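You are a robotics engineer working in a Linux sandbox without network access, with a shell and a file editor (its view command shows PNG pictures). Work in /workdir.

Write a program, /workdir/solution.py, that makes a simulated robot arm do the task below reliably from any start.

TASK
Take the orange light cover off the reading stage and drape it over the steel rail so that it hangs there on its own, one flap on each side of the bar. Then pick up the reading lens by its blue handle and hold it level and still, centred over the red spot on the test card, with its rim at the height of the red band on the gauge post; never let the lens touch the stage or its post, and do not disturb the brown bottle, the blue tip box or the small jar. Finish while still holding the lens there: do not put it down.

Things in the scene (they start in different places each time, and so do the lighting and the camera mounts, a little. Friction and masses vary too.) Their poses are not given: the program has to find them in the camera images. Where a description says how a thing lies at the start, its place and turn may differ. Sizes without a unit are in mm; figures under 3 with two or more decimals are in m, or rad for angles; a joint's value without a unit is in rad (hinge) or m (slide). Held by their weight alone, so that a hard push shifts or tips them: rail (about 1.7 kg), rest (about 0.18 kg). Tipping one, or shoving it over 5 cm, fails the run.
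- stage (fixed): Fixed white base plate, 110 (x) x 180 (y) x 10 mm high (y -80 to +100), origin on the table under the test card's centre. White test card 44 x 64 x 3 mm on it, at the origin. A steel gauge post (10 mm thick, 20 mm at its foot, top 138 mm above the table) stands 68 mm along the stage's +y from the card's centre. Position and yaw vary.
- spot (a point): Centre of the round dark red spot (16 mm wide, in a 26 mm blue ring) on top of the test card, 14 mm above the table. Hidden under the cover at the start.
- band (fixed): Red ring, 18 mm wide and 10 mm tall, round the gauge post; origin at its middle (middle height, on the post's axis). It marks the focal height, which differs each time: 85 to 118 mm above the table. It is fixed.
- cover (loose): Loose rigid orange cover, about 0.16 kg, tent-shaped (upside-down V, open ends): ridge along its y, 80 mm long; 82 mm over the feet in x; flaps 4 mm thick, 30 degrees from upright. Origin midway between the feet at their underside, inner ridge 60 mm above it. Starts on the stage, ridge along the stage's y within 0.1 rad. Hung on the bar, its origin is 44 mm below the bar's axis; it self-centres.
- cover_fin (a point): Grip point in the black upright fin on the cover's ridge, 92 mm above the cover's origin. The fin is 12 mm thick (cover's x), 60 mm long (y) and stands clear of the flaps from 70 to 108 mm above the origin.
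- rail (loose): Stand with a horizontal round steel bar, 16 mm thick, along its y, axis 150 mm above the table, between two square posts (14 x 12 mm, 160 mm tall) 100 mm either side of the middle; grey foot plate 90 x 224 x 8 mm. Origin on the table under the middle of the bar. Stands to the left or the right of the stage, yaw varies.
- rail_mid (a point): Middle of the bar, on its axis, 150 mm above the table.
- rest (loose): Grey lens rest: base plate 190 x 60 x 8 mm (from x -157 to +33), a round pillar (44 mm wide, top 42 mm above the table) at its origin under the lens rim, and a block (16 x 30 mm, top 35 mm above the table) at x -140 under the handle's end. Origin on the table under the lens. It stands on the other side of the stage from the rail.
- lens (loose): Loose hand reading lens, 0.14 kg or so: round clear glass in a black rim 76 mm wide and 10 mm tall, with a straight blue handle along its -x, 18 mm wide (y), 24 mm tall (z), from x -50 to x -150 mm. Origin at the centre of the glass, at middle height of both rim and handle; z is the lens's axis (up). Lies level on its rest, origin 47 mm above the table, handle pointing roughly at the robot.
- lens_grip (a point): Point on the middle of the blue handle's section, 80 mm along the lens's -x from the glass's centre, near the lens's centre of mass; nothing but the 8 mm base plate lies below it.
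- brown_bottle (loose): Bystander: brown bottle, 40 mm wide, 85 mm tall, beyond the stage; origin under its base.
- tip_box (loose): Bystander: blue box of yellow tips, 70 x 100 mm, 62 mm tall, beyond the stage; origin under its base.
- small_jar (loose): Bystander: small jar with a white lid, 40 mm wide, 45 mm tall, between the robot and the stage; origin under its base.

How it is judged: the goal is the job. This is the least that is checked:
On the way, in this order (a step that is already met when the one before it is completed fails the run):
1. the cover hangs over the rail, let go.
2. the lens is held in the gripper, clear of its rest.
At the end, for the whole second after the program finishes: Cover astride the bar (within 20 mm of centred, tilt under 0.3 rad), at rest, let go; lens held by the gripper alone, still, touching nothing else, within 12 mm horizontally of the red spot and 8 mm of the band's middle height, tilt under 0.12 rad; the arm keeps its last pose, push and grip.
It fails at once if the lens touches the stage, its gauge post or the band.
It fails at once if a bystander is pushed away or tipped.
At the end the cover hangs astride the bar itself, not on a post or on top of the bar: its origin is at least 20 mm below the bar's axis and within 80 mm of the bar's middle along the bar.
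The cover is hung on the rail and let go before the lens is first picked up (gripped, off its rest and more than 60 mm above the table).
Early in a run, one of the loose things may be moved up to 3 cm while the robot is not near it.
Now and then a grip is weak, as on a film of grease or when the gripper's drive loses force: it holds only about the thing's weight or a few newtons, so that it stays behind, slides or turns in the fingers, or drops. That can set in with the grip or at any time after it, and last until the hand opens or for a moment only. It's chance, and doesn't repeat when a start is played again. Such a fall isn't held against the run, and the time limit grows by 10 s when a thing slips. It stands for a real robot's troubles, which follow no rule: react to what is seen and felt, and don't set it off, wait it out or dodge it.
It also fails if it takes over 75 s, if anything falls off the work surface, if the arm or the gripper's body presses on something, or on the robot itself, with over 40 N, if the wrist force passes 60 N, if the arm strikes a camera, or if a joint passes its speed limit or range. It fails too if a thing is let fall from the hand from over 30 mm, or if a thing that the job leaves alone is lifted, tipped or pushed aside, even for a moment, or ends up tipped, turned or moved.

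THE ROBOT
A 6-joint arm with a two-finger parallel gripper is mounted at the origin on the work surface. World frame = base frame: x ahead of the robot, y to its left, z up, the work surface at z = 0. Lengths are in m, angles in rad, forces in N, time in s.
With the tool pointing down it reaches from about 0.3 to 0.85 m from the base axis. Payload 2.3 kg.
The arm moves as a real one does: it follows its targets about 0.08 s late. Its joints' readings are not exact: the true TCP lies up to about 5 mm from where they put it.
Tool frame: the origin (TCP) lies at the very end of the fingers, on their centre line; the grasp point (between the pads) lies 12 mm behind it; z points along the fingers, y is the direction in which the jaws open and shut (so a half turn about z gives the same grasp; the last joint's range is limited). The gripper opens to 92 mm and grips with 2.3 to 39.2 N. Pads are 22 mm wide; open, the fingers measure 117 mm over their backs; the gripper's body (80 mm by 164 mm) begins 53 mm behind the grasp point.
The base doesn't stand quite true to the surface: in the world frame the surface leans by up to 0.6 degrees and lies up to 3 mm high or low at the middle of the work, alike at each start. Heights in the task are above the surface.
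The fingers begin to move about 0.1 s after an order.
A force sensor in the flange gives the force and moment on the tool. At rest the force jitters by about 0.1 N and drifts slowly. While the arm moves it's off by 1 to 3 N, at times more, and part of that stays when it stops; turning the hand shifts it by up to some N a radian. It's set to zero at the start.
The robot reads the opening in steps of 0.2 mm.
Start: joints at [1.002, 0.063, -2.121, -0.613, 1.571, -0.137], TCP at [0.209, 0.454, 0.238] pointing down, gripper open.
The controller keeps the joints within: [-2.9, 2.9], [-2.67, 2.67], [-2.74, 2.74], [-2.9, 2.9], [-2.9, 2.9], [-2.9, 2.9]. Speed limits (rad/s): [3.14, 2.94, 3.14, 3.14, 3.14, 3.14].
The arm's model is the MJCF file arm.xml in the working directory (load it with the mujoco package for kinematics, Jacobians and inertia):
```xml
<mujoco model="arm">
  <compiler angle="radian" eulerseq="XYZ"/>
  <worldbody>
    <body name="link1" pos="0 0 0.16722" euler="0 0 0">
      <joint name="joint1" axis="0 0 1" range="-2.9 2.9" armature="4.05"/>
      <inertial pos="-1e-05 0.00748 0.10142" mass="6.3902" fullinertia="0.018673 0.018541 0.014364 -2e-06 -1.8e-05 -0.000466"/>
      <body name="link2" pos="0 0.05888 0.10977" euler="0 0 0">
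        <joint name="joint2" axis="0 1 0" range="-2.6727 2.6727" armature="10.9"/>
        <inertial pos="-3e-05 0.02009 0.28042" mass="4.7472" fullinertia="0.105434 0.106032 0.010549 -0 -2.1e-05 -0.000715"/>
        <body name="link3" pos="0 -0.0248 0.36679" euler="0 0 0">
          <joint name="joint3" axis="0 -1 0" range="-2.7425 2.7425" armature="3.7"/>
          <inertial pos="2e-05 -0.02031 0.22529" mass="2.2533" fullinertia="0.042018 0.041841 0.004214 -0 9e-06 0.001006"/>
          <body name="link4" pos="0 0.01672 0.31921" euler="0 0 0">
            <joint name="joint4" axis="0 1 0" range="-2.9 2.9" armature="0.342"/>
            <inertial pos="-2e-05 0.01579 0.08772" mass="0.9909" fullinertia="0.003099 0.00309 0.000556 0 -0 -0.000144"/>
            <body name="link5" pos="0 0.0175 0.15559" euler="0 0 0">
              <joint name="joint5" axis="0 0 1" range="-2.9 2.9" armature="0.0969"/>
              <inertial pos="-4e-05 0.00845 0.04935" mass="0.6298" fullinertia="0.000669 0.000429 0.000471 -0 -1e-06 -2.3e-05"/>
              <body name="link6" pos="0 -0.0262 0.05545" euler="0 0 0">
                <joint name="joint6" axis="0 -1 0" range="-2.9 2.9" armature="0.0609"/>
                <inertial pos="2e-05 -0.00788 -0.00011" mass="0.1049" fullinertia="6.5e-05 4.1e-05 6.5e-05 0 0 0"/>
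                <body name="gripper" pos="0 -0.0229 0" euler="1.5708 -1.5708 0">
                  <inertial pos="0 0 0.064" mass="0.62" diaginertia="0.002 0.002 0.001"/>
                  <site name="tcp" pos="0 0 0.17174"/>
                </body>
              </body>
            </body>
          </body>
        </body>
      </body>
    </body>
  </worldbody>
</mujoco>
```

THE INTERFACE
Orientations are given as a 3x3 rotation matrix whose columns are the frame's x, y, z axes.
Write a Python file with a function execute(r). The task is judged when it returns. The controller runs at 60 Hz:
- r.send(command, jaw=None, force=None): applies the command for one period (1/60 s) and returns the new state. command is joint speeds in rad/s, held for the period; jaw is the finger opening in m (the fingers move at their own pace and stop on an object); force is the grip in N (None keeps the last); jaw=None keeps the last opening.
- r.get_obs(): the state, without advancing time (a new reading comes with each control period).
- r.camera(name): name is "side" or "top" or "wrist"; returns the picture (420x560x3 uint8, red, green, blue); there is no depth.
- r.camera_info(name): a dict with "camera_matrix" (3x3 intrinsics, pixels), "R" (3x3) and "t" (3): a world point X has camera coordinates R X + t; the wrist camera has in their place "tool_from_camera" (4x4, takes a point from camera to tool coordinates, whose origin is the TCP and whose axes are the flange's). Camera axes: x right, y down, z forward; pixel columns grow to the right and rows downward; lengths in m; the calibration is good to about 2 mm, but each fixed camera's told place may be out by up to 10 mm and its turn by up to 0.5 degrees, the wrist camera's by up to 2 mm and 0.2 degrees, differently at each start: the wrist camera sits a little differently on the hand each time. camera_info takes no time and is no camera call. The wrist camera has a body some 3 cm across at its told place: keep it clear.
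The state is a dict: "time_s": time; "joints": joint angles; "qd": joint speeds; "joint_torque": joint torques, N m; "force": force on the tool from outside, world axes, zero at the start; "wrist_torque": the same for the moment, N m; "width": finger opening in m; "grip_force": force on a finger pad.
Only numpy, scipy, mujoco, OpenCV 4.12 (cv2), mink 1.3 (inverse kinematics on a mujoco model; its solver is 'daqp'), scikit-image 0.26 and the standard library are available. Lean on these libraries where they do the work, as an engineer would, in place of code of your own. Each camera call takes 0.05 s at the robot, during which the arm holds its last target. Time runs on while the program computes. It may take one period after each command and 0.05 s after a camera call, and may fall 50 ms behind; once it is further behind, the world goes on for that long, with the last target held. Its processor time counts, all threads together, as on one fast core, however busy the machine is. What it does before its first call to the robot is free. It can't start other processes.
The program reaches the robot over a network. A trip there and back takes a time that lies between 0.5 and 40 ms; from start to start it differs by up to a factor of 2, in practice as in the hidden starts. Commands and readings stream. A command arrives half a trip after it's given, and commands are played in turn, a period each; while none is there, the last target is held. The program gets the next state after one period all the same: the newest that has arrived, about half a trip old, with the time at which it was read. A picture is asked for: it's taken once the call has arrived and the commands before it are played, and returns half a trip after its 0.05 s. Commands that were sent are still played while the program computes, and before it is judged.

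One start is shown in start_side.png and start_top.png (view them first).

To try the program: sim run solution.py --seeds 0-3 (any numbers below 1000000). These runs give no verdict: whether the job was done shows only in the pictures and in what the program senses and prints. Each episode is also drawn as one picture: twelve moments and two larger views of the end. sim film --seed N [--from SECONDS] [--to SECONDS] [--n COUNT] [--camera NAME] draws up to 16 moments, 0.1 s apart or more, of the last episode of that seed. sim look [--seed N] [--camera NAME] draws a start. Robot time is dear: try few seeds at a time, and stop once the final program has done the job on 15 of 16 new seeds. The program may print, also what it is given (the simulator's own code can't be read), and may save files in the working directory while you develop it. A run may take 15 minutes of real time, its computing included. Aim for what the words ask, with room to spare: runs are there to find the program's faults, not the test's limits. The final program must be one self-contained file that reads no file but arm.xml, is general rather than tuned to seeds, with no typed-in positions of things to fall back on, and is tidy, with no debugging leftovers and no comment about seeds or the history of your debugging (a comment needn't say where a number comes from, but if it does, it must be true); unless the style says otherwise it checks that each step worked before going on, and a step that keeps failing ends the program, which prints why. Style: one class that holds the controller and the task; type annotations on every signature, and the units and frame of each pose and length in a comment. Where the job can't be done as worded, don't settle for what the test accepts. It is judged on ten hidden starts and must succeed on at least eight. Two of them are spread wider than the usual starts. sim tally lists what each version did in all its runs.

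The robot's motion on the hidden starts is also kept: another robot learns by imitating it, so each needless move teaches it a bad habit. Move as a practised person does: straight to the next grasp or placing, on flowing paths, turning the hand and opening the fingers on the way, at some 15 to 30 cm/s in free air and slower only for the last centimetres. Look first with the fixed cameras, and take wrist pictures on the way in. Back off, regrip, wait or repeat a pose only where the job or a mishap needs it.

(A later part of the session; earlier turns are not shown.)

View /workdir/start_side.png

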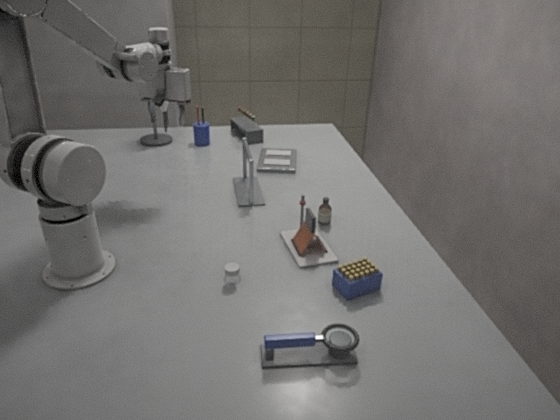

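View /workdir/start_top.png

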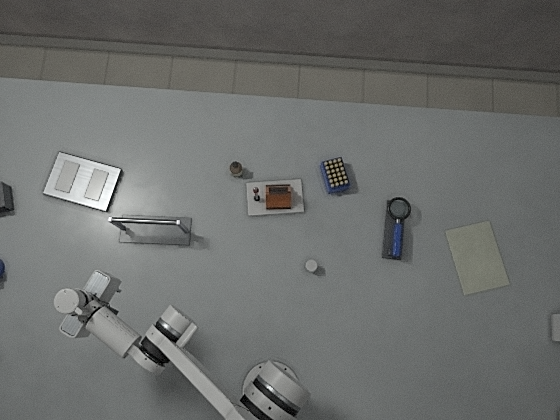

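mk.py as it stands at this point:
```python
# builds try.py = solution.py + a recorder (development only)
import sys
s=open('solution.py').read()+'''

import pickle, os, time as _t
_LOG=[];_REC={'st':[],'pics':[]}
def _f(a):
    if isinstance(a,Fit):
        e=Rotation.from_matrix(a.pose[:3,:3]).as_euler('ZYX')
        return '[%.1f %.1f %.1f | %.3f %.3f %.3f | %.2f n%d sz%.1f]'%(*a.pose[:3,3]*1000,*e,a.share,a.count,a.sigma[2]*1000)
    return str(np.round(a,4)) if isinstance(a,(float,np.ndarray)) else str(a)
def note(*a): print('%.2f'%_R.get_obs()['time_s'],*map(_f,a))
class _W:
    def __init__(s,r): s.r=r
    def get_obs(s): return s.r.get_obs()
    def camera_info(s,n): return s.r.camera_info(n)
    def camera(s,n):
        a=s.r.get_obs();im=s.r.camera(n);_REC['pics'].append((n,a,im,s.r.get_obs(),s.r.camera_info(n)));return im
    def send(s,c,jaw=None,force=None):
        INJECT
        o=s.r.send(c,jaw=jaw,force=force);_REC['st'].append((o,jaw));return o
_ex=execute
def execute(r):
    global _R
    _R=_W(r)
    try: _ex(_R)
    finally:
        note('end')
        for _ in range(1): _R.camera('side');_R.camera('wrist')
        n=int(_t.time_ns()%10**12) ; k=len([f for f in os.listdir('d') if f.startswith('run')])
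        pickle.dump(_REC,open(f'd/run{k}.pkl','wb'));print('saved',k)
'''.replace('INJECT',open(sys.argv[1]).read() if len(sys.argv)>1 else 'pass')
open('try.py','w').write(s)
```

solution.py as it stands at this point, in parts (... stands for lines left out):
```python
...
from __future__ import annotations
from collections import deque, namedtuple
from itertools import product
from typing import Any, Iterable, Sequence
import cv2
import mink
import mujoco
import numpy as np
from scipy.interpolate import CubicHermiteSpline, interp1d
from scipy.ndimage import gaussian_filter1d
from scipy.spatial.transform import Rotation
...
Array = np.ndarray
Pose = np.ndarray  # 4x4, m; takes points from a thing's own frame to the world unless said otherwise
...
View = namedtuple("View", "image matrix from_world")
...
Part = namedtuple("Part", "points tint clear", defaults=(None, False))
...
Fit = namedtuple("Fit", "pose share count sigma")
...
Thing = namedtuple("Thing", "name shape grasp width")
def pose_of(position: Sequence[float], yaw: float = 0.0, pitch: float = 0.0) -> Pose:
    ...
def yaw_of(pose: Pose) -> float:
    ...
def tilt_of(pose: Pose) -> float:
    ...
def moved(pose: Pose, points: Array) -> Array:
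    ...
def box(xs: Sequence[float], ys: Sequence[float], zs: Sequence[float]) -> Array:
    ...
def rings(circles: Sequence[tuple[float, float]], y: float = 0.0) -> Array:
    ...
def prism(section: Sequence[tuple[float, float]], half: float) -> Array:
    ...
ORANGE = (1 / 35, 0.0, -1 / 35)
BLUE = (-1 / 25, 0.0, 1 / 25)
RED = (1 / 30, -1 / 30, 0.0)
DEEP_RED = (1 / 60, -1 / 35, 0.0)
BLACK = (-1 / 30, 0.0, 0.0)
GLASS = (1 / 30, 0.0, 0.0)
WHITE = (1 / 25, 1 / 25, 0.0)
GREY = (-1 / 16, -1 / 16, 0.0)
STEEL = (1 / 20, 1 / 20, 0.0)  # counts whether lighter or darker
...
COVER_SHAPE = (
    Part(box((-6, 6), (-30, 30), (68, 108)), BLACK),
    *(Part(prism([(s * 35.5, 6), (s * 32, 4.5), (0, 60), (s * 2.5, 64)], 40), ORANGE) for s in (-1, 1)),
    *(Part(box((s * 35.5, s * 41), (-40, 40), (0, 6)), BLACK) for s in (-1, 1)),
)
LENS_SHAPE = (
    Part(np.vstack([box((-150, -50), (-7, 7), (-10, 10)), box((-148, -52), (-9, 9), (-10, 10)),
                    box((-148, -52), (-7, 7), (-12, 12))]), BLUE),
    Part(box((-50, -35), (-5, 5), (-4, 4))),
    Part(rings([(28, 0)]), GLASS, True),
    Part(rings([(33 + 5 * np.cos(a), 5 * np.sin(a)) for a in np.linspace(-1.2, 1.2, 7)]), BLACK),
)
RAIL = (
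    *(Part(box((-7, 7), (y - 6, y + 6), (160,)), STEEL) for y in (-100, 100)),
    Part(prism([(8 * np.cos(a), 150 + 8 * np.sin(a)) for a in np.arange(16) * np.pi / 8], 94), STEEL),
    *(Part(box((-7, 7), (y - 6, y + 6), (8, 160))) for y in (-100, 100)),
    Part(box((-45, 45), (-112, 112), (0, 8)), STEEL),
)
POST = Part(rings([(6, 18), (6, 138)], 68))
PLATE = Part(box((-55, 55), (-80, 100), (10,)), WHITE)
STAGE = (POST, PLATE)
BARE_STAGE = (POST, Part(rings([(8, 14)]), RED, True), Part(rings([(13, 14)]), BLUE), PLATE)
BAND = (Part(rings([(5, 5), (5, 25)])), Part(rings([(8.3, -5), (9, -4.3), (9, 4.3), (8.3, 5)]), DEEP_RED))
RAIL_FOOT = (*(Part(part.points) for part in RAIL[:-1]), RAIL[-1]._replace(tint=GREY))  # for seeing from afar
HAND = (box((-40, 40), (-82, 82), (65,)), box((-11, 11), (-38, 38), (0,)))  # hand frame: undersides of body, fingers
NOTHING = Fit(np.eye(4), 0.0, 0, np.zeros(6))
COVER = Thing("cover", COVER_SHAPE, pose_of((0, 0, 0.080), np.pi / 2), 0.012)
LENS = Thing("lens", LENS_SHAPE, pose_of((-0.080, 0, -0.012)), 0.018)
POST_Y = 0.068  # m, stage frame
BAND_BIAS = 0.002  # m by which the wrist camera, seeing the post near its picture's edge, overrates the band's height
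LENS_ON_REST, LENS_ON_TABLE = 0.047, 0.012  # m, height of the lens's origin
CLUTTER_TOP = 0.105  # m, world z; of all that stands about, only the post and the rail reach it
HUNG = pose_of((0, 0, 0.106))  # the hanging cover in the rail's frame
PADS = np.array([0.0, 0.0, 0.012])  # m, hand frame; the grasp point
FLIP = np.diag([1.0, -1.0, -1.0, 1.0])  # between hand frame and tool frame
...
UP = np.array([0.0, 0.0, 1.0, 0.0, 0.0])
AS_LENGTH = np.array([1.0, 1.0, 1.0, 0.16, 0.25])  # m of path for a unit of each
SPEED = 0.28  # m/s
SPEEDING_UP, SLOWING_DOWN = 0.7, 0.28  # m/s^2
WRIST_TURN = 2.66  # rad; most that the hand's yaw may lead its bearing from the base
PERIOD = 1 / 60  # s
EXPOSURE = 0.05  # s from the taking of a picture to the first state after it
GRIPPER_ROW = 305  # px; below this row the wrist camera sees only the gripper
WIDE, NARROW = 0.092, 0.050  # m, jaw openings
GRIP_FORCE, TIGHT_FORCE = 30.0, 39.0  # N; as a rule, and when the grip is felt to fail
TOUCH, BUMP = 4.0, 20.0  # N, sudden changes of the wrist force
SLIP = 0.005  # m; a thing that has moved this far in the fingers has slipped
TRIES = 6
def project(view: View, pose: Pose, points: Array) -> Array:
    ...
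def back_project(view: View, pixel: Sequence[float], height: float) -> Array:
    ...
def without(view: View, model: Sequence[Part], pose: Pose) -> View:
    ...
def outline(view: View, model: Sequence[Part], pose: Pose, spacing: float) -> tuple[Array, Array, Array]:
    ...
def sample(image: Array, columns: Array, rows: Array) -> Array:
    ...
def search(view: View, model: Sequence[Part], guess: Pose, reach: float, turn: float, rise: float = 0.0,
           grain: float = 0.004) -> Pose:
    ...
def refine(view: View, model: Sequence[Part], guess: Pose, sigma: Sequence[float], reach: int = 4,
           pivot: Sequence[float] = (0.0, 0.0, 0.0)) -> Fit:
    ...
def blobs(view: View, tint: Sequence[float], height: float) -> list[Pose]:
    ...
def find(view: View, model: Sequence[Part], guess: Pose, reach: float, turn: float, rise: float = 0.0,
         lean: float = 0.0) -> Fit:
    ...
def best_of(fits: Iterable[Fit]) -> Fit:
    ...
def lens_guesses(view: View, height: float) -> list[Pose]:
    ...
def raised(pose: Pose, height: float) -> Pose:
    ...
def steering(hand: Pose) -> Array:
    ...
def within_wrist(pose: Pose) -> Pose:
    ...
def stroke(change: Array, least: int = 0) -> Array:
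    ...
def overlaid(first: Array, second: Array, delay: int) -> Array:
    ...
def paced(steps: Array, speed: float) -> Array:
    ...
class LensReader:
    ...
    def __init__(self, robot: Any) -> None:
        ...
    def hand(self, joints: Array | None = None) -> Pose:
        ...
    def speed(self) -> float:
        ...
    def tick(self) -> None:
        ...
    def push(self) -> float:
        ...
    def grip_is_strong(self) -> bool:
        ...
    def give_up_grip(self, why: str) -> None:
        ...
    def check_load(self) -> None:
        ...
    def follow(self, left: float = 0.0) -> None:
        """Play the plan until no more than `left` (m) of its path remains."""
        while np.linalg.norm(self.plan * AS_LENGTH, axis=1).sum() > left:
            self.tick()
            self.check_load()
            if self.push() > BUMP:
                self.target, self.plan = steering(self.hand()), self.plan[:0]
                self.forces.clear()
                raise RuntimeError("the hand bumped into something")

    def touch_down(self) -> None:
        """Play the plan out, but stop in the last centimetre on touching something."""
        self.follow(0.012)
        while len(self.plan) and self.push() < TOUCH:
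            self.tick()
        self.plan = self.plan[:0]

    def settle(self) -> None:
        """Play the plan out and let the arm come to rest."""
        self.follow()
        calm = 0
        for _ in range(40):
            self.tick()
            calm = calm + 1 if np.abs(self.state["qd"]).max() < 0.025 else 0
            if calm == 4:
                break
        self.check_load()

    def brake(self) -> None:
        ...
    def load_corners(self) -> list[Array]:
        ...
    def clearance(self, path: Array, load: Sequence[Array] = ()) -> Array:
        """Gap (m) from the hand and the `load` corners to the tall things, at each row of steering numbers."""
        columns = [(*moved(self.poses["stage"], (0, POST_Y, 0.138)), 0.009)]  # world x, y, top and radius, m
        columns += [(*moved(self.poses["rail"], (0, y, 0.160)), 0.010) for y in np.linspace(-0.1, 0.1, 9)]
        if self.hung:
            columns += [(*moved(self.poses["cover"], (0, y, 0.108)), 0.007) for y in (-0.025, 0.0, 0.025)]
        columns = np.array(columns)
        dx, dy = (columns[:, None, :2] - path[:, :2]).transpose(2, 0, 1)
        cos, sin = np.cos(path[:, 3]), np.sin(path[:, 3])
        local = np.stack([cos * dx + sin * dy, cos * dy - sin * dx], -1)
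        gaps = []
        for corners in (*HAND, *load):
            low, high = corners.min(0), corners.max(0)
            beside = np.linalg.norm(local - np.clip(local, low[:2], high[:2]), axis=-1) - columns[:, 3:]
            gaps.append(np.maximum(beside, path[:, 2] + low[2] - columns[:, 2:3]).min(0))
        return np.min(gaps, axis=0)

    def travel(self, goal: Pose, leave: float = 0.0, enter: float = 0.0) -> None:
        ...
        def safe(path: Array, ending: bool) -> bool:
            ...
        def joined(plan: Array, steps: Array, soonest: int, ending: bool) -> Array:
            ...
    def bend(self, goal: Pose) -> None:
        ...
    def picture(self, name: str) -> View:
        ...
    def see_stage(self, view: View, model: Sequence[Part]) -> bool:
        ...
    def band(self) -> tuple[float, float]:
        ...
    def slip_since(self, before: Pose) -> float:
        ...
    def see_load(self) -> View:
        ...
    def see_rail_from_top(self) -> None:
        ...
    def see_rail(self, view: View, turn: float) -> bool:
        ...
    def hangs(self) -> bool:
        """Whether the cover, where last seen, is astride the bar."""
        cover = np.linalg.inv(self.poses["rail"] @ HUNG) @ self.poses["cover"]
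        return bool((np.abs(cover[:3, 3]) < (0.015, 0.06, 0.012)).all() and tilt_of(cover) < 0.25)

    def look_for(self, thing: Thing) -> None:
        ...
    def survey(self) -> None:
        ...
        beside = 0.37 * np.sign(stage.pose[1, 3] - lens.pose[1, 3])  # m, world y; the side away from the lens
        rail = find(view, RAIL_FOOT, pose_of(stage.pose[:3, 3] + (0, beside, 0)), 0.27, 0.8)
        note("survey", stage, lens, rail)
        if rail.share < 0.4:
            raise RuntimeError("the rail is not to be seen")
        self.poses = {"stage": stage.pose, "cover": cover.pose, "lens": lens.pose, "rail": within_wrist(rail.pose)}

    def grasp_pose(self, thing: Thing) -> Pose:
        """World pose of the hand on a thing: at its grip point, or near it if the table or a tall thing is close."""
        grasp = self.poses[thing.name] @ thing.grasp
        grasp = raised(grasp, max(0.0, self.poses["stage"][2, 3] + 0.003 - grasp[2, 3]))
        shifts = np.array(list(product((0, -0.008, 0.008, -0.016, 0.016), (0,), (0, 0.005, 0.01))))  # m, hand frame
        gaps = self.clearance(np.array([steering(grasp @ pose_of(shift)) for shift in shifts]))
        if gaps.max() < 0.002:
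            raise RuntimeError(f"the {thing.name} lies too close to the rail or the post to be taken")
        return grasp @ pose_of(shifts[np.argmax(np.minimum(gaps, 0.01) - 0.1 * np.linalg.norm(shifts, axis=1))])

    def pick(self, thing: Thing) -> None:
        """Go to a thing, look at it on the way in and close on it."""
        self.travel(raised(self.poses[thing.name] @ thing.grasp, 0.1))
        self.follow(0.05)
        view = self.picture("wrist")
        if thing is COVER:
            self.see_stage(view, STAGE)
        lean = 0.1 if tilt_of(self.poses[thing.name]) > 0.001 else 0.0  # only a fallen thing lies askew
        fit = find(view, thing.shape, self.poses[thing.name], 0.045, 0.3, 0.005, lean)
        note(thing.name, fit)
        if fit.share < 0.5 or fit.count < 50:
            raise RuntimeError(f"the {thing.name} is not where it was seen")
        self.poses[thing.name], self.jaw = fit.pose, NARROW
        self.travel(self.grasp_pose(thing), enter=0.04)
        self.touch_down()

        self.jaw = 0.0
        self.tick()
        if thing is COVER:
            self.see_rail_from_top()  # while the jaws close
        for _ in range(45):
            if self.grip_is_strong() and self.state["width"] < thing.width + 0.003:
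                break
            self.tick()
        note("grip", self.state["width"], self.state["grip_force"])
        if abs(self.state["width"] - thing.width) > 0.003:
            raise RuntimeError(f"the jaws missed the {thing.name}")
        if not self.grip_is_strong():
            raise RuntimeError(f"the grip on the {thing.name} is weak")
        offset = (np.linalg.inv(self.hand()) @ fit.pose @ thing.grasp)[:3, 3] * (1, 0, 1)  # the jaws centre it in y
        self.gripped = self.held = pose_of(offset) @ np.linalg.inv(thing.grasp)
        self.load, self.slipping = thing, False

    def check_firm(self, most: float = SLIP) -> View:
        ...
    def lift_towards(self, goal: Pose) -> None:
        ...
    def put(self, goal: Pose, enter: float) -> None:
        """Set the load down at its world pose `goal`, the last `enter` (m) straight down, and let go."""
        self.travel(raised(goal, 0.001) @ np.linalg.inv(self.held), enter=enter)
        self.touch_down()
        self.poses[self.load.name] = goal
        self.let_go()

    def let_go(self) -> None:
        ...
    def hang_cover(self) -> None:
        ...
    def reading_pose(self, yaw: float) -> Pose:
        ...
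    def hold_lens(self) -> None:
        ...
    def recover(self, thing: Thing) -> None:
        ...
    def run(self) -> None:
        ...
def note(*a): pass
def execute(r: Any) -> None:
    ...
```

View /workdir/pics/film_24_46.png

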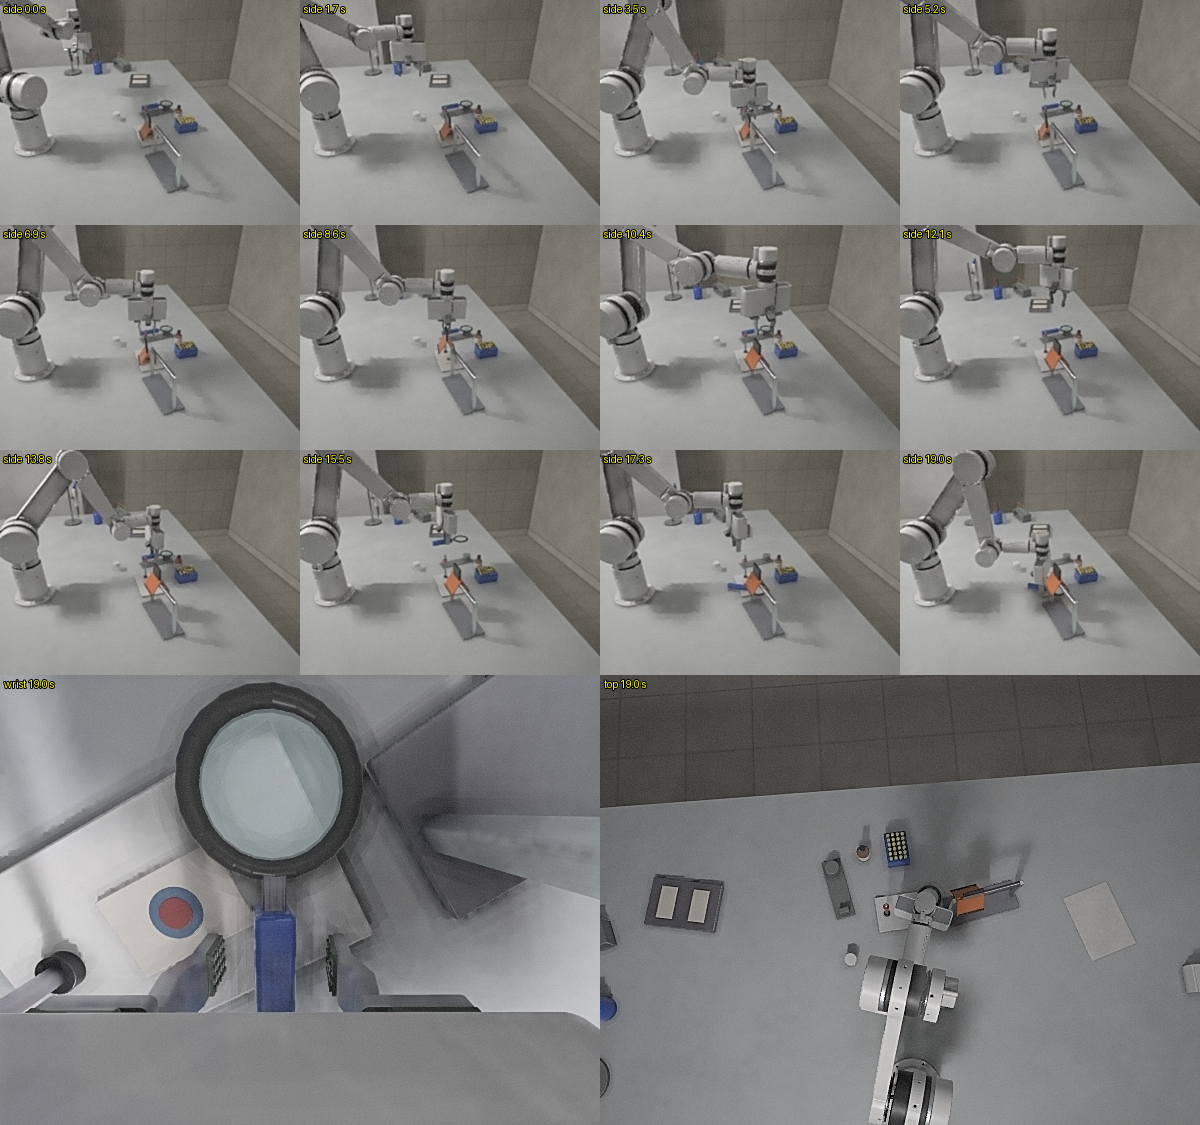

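```bash
cd /workdir; python - <<'E'
s=open('solution.py').read()
def rep(a,b):
    global s
    assert s.count(a)==1,a
    s=s.replace(a,b)
def between(a,b,new):
    global s
    i=s.index(a);j=s.index(b,i);s=s[:i]+new+s[j:]
between("    def touch_down(","    def settle(",'''    def touch_down(self, feeling: bool = False) -> None:
        """Play the plan out, but stop near its end on touching something; creep there if `feeling` for a hard floor."""
        self.follow(0.02 if feeling else 0.012)
        if feeling:
            self.plan = np.tile(self.plan.sum(0) / 80, (80, 1))
        while len(self.plan):
            self.tick()
            if self.push() > TOUCH:
                self.halt()

    def halt(self) -> None:
        """Drop the plan and stay where the hand is."""
        self.target, self.plan = steering(self.hand()), self.plan[:0]
        self.forces.clear()

''')
rep('''                self.target, self.plan = steering(self.hand()), self.plan[:0]
                self.forces.clear()
                raise''','''                self.halt()
                raise''')
rep("(0.015, 0.06, 0.012)","(0.015, 0.04, 0.012)")
rep('''            columns += [(*moved(self.poses["cover"], (0, y, 0.108)), 0.007) for y in (-0.025, 0.0, 0.025)]''',
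'''            tops = ((0.0, 0.108), (-0.03, 0.03), (0.03, 0.03))  # m, cover frame; x and z of the fin and the flaps
            columns += [(*moved(self.poses["cover"], (x, y, z)), 0.008) for x, z in tops for y in (-0.03, 0.0, 0.03)]''')
rep('''    def grasp_pose(self, thing: Thing) -> Pose:
        """World pose of the hand on a thing: at its grip point, or near it if the table or a tall thing is close."""
        grasp = self.poses[thing.name] @ thing.grasp
        grasp = raised(grasp, max(0.0, self.poses["stage"][2, 3] + 0.003 - grasp[2, 3]))
''','''    def lies_low(self, thing: Thing) -> bool:
        """Whether a thing's grip point has a floor close under it, as a fallen lens's has."""
        return (self.poses[thing.name] @ thing.grasp)[2, 3] < self.poses["stage"][2, 3] + 0.024

    def grasp_pose(self, thing: Thing) -> Pose:
        """World pose of the hand on a thing: at its grip point, or near it if a floor or a tall thing is close."""
        grasp = raised(self.poses[thing.name] @ thing.grasp, 0.007 if self.lies_low(thing) else 0.0)
''')
rep("enter=0.04)\n        self.touch_down()","enter=0.04)\n        self.touch_down(feeling=self.lies_low(thing))")
rep("enter=enter)\n        self.touch_down()","enter=enter)\n        self.touch_down(feeling=self.slipping)")
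rep("(0,), (0, 0.005, 0.01))))","(0,), (0, 0.004, 0.008))))")
open('solution.py','w').write(s)
E
sed 's/TC/80/; s/TL/55/' inj.txt > i1.txt; python mk.py i1.txt; (sim run try.py --seeds 46;sim run try.py --seeds 52-53) > o3.txt; grep -vE '[0-9] (stage|slip|survey|grip|band|held) ' o3.txt
```

```text
seed 46: ran (24.86 s, 0.5 s of it while the program computed)
  peaks (forces smoothed over 0.04 s; joint_speed as a share of its limit): {'wrist_N': 6.45, 'joint_speed': 0.42}
  printed:
    2.62 cover [526.9 -38.6 8.1 | 0.041 0.000 0.000 | 0.83 n122 sz2.9]
    3.79 toprail [537.9 -257.7 -1.1 | 0.188 0.000 0.000 | 0.98 n44 sz0.0]
    5.58 INJECT
    hang_cover, try 1: the cover slipped out of the fingers.
    7.07 look wrist [535.5 -222.8 112.5 | 0.189 -0.292 0.015 | 0.71 n100 sz3.5]
    7.15 cover [535.6 -222.6 112.6 | 0.195 -0.293 0.019 | 0.72 n101 sz3.0]
    8.30 toprail [539.3 -257.4 -1.1 | 0.177 0.000 0.000 | 0.58 n26 sz0.0]
    9.58 rail [520.0 -261.7 -1.1 | 0.182 0.000 -0.000 | 0.78 n121 sz1.0]
    9.92 rail [522.0 -260.2 -1.3 | 0.220 -0.000 -0.000 | 0.80 n143 sz1.0]
    11.24 hung [-1.0 0.5 1.3 | -0.010 0.024 -0.006 | 0.82 n138 sz1.6]
    13.51 lens [679.6 195.6 47.8 | 0.174 0.000 0.000 | 0.90 n169 sz1.7]
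    15.99 INJECT
    hold_lens, try 1: the lens is held weakly.
    hold_lens, try 2: the lens slipped out of the fingers.
    17.68 look wrist [553.3 138.0 11.6 | 0.043 -0.005 0.106 | 0.90 n114 sz4.2]
    18.39 lens [553.4 137.4 12.9 | 0.041 -0.016 0.093 | 0.94 n159 sz2.3]
    23.38 miss [-0.0009 -0.0002 -0.0009] 0.0017 29.8693
    The lens is seen 1.2 mm from its place, tilted 0.002 rad.
    Done: the cover hangs on the rail and the lens is held over the spot.
    23.38 end
    saved 20
seed 46 drawn, picture: /workdir/pics/film_25_46.png
1 run
seed 52: ran (16.86 s, 1.22 s of it while the program computed)
  peaks (forces smoothed over 0.04 s; joint_speed as a share of its limit): {'wrist_N': 3.7, 'joint_speed': 0.36}
  printed:
    2.33 cover [478.8 26.5 5.9 | -0.386 0.000 0.000 | 0.82 n119 sz2.9]
    3.51 toprail [626.8 -248.2 -3.7 | -0.337 0.000 0.000 | 0.96 n25 sz0.0]
    5.30 INJECT
    hang_cover, try 1: the cover slipped out of the fingers.
    6.84 look wrist [537.7 -175.2 4.3 | -0.518 0.128 -0.024 | 0.62 n76 sz6.2]
    7.59 cover [538.3 -176.2 3.8 | -0.536 0.094 -0.048 | 0.56 n74 sz4.1]
    8.78 toprail [627.5 -247.9 -3.7 | -0.342 0.000 0.000 | 0.81 n21 sz0.0]
    hang_cover, try 2: the jaws missed the cover.
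    11.22 look wrist [536.4 -176.2 -1.5 | -0.531 0.097 -0.041 | 0.51 n79 sz4.9]
    11.36 look top [769.8 -96.1 3.0 | -1.007 0.000 0.000 | 0.61 n25 sz0.0]
    hang_cover, try 3: the cover is nowhere to be seen in a pose it can be taken from.
    12.24 look wrist [537.8 -176.4 1.0 | -0.536 0.085 -0.069 | 0.51 n69 sz5.7]
    12.39 look top [769.1 -96.5 3.0 | -1.007 0.000 0.000 | 0.71 n29 sz0.0]
    hang_cover, try 4: the cover is nowhere to be seen in a pose it can be taken from.
    13.28 look wrist [538.5 -176.6 3.7 | -0.537 0.078 -0.026 | 0.53 n65 sz6.2]
    13.42 look top [769.1 -96.5 3.0 | -1.008 0.000 0.000 | 0.66 n27 sz0.0]
    hang_cover, try 5: the cover is nowhere to be seen in a pose it can be taken from.
    14.08 look wrist [765.9 -85.2 4.5 | -1.039 0.000 0.000 | 0.61 n60 sz8.3]
    15.37 cover [756.0 -82.6 2.9 | -1.041 0.000 0.000 | 0.42 n55 sz4.1]
    hang_cover, try 6: the cover is not where it was seen.
    Stopped: hang_cover failed 6 times.
    15.37 end
    saved 22
seed 53: ran (10.32 s, 1.04 s of it while the program computed)
  peaks (forces smoothed over 0.04 s; joint_speed as a share of its limit): {'wrist_N': 3.95, 'joint_speed': 0.33}
  printed:
    2.77 cover [519.1 -83.2 6.9 | 0.318 0.000 0.000 | 0.95 n140 sz2.9]
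    3.97 toprail [595.3 344.4 -2.9 | 0.139 0.000 0.000 | 1.00 n28 sz0.0]
    5.77 INJECT
    hang_cover, try 1: the cover slipped out of the fingers.
    7.22 look wrist [639.4 193.5 111.3 | 0.044 0.298 0.014 | 0.38 n38 sz8.2]
    7.41 look top [588.5 152.0 111.8 | 0.045 0.300 0.002 | 0.73 n27 sz0.0]
    hang_cover, try 2: the cover is nowhere to be seen in a pose it can be taken from.
    7.59 look wrist [639.2 195.2 112.5 | 0.039 0.292 -0.017 | 0.42 n43 sz8.7]
    7.78 look top [594.0 155.1 112.2 | 0.121 -0.300 0.005 | 0.63 n31 sz0.0]
    hang_cover, try 3: the cover is nowhere to be seen in a pose it can be taken from.
    7.93 look wrist [639.0 197.3 111.6 | 0.070 0.298 0.036 | 0.42 n43 sz8.9]
    8.12 look top [588.6 152.2 111.8 | 0.047 0.300 0.002 | 0.76 n28 sz0.0]
    hang_cover, try 4: the cover is nowhere to be seen in a pose it can be taken from.
    8.28 look wrist [639.4 193.8 111.4 | 0.034 0.293 -0.024 | 0.38 n39 sz8.5]
    8.47 look top [594.1 154.8 112.3 | 0.118 -0.300 0.006 | 0.65 n32 sz0.0]
    hang_cover, try 5: the cover is nowhere to be seen in a pose it can be taken from.
    8.63 look wrist [639.0 196.8 111.6 | 0.067 0.292 0.024 | 0.40 n41 sz8.8]
    8.82 look top [588.6 152.0 111.8 | 0.045 0.300 0.002 | 0.76 n28 sz0.0]
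    hang_cover, try 6: the cover is nowhere to be seen in a pose it can be taken from.
    Stopped: hang_cover failed 6 times.
    8.82 end
    saved 21
seed 52 drawn, picture: /workdir/pics/film_27_52.png
seed 53 drawn, picture: /workdir/pics/film_27_53.png
2 run
```

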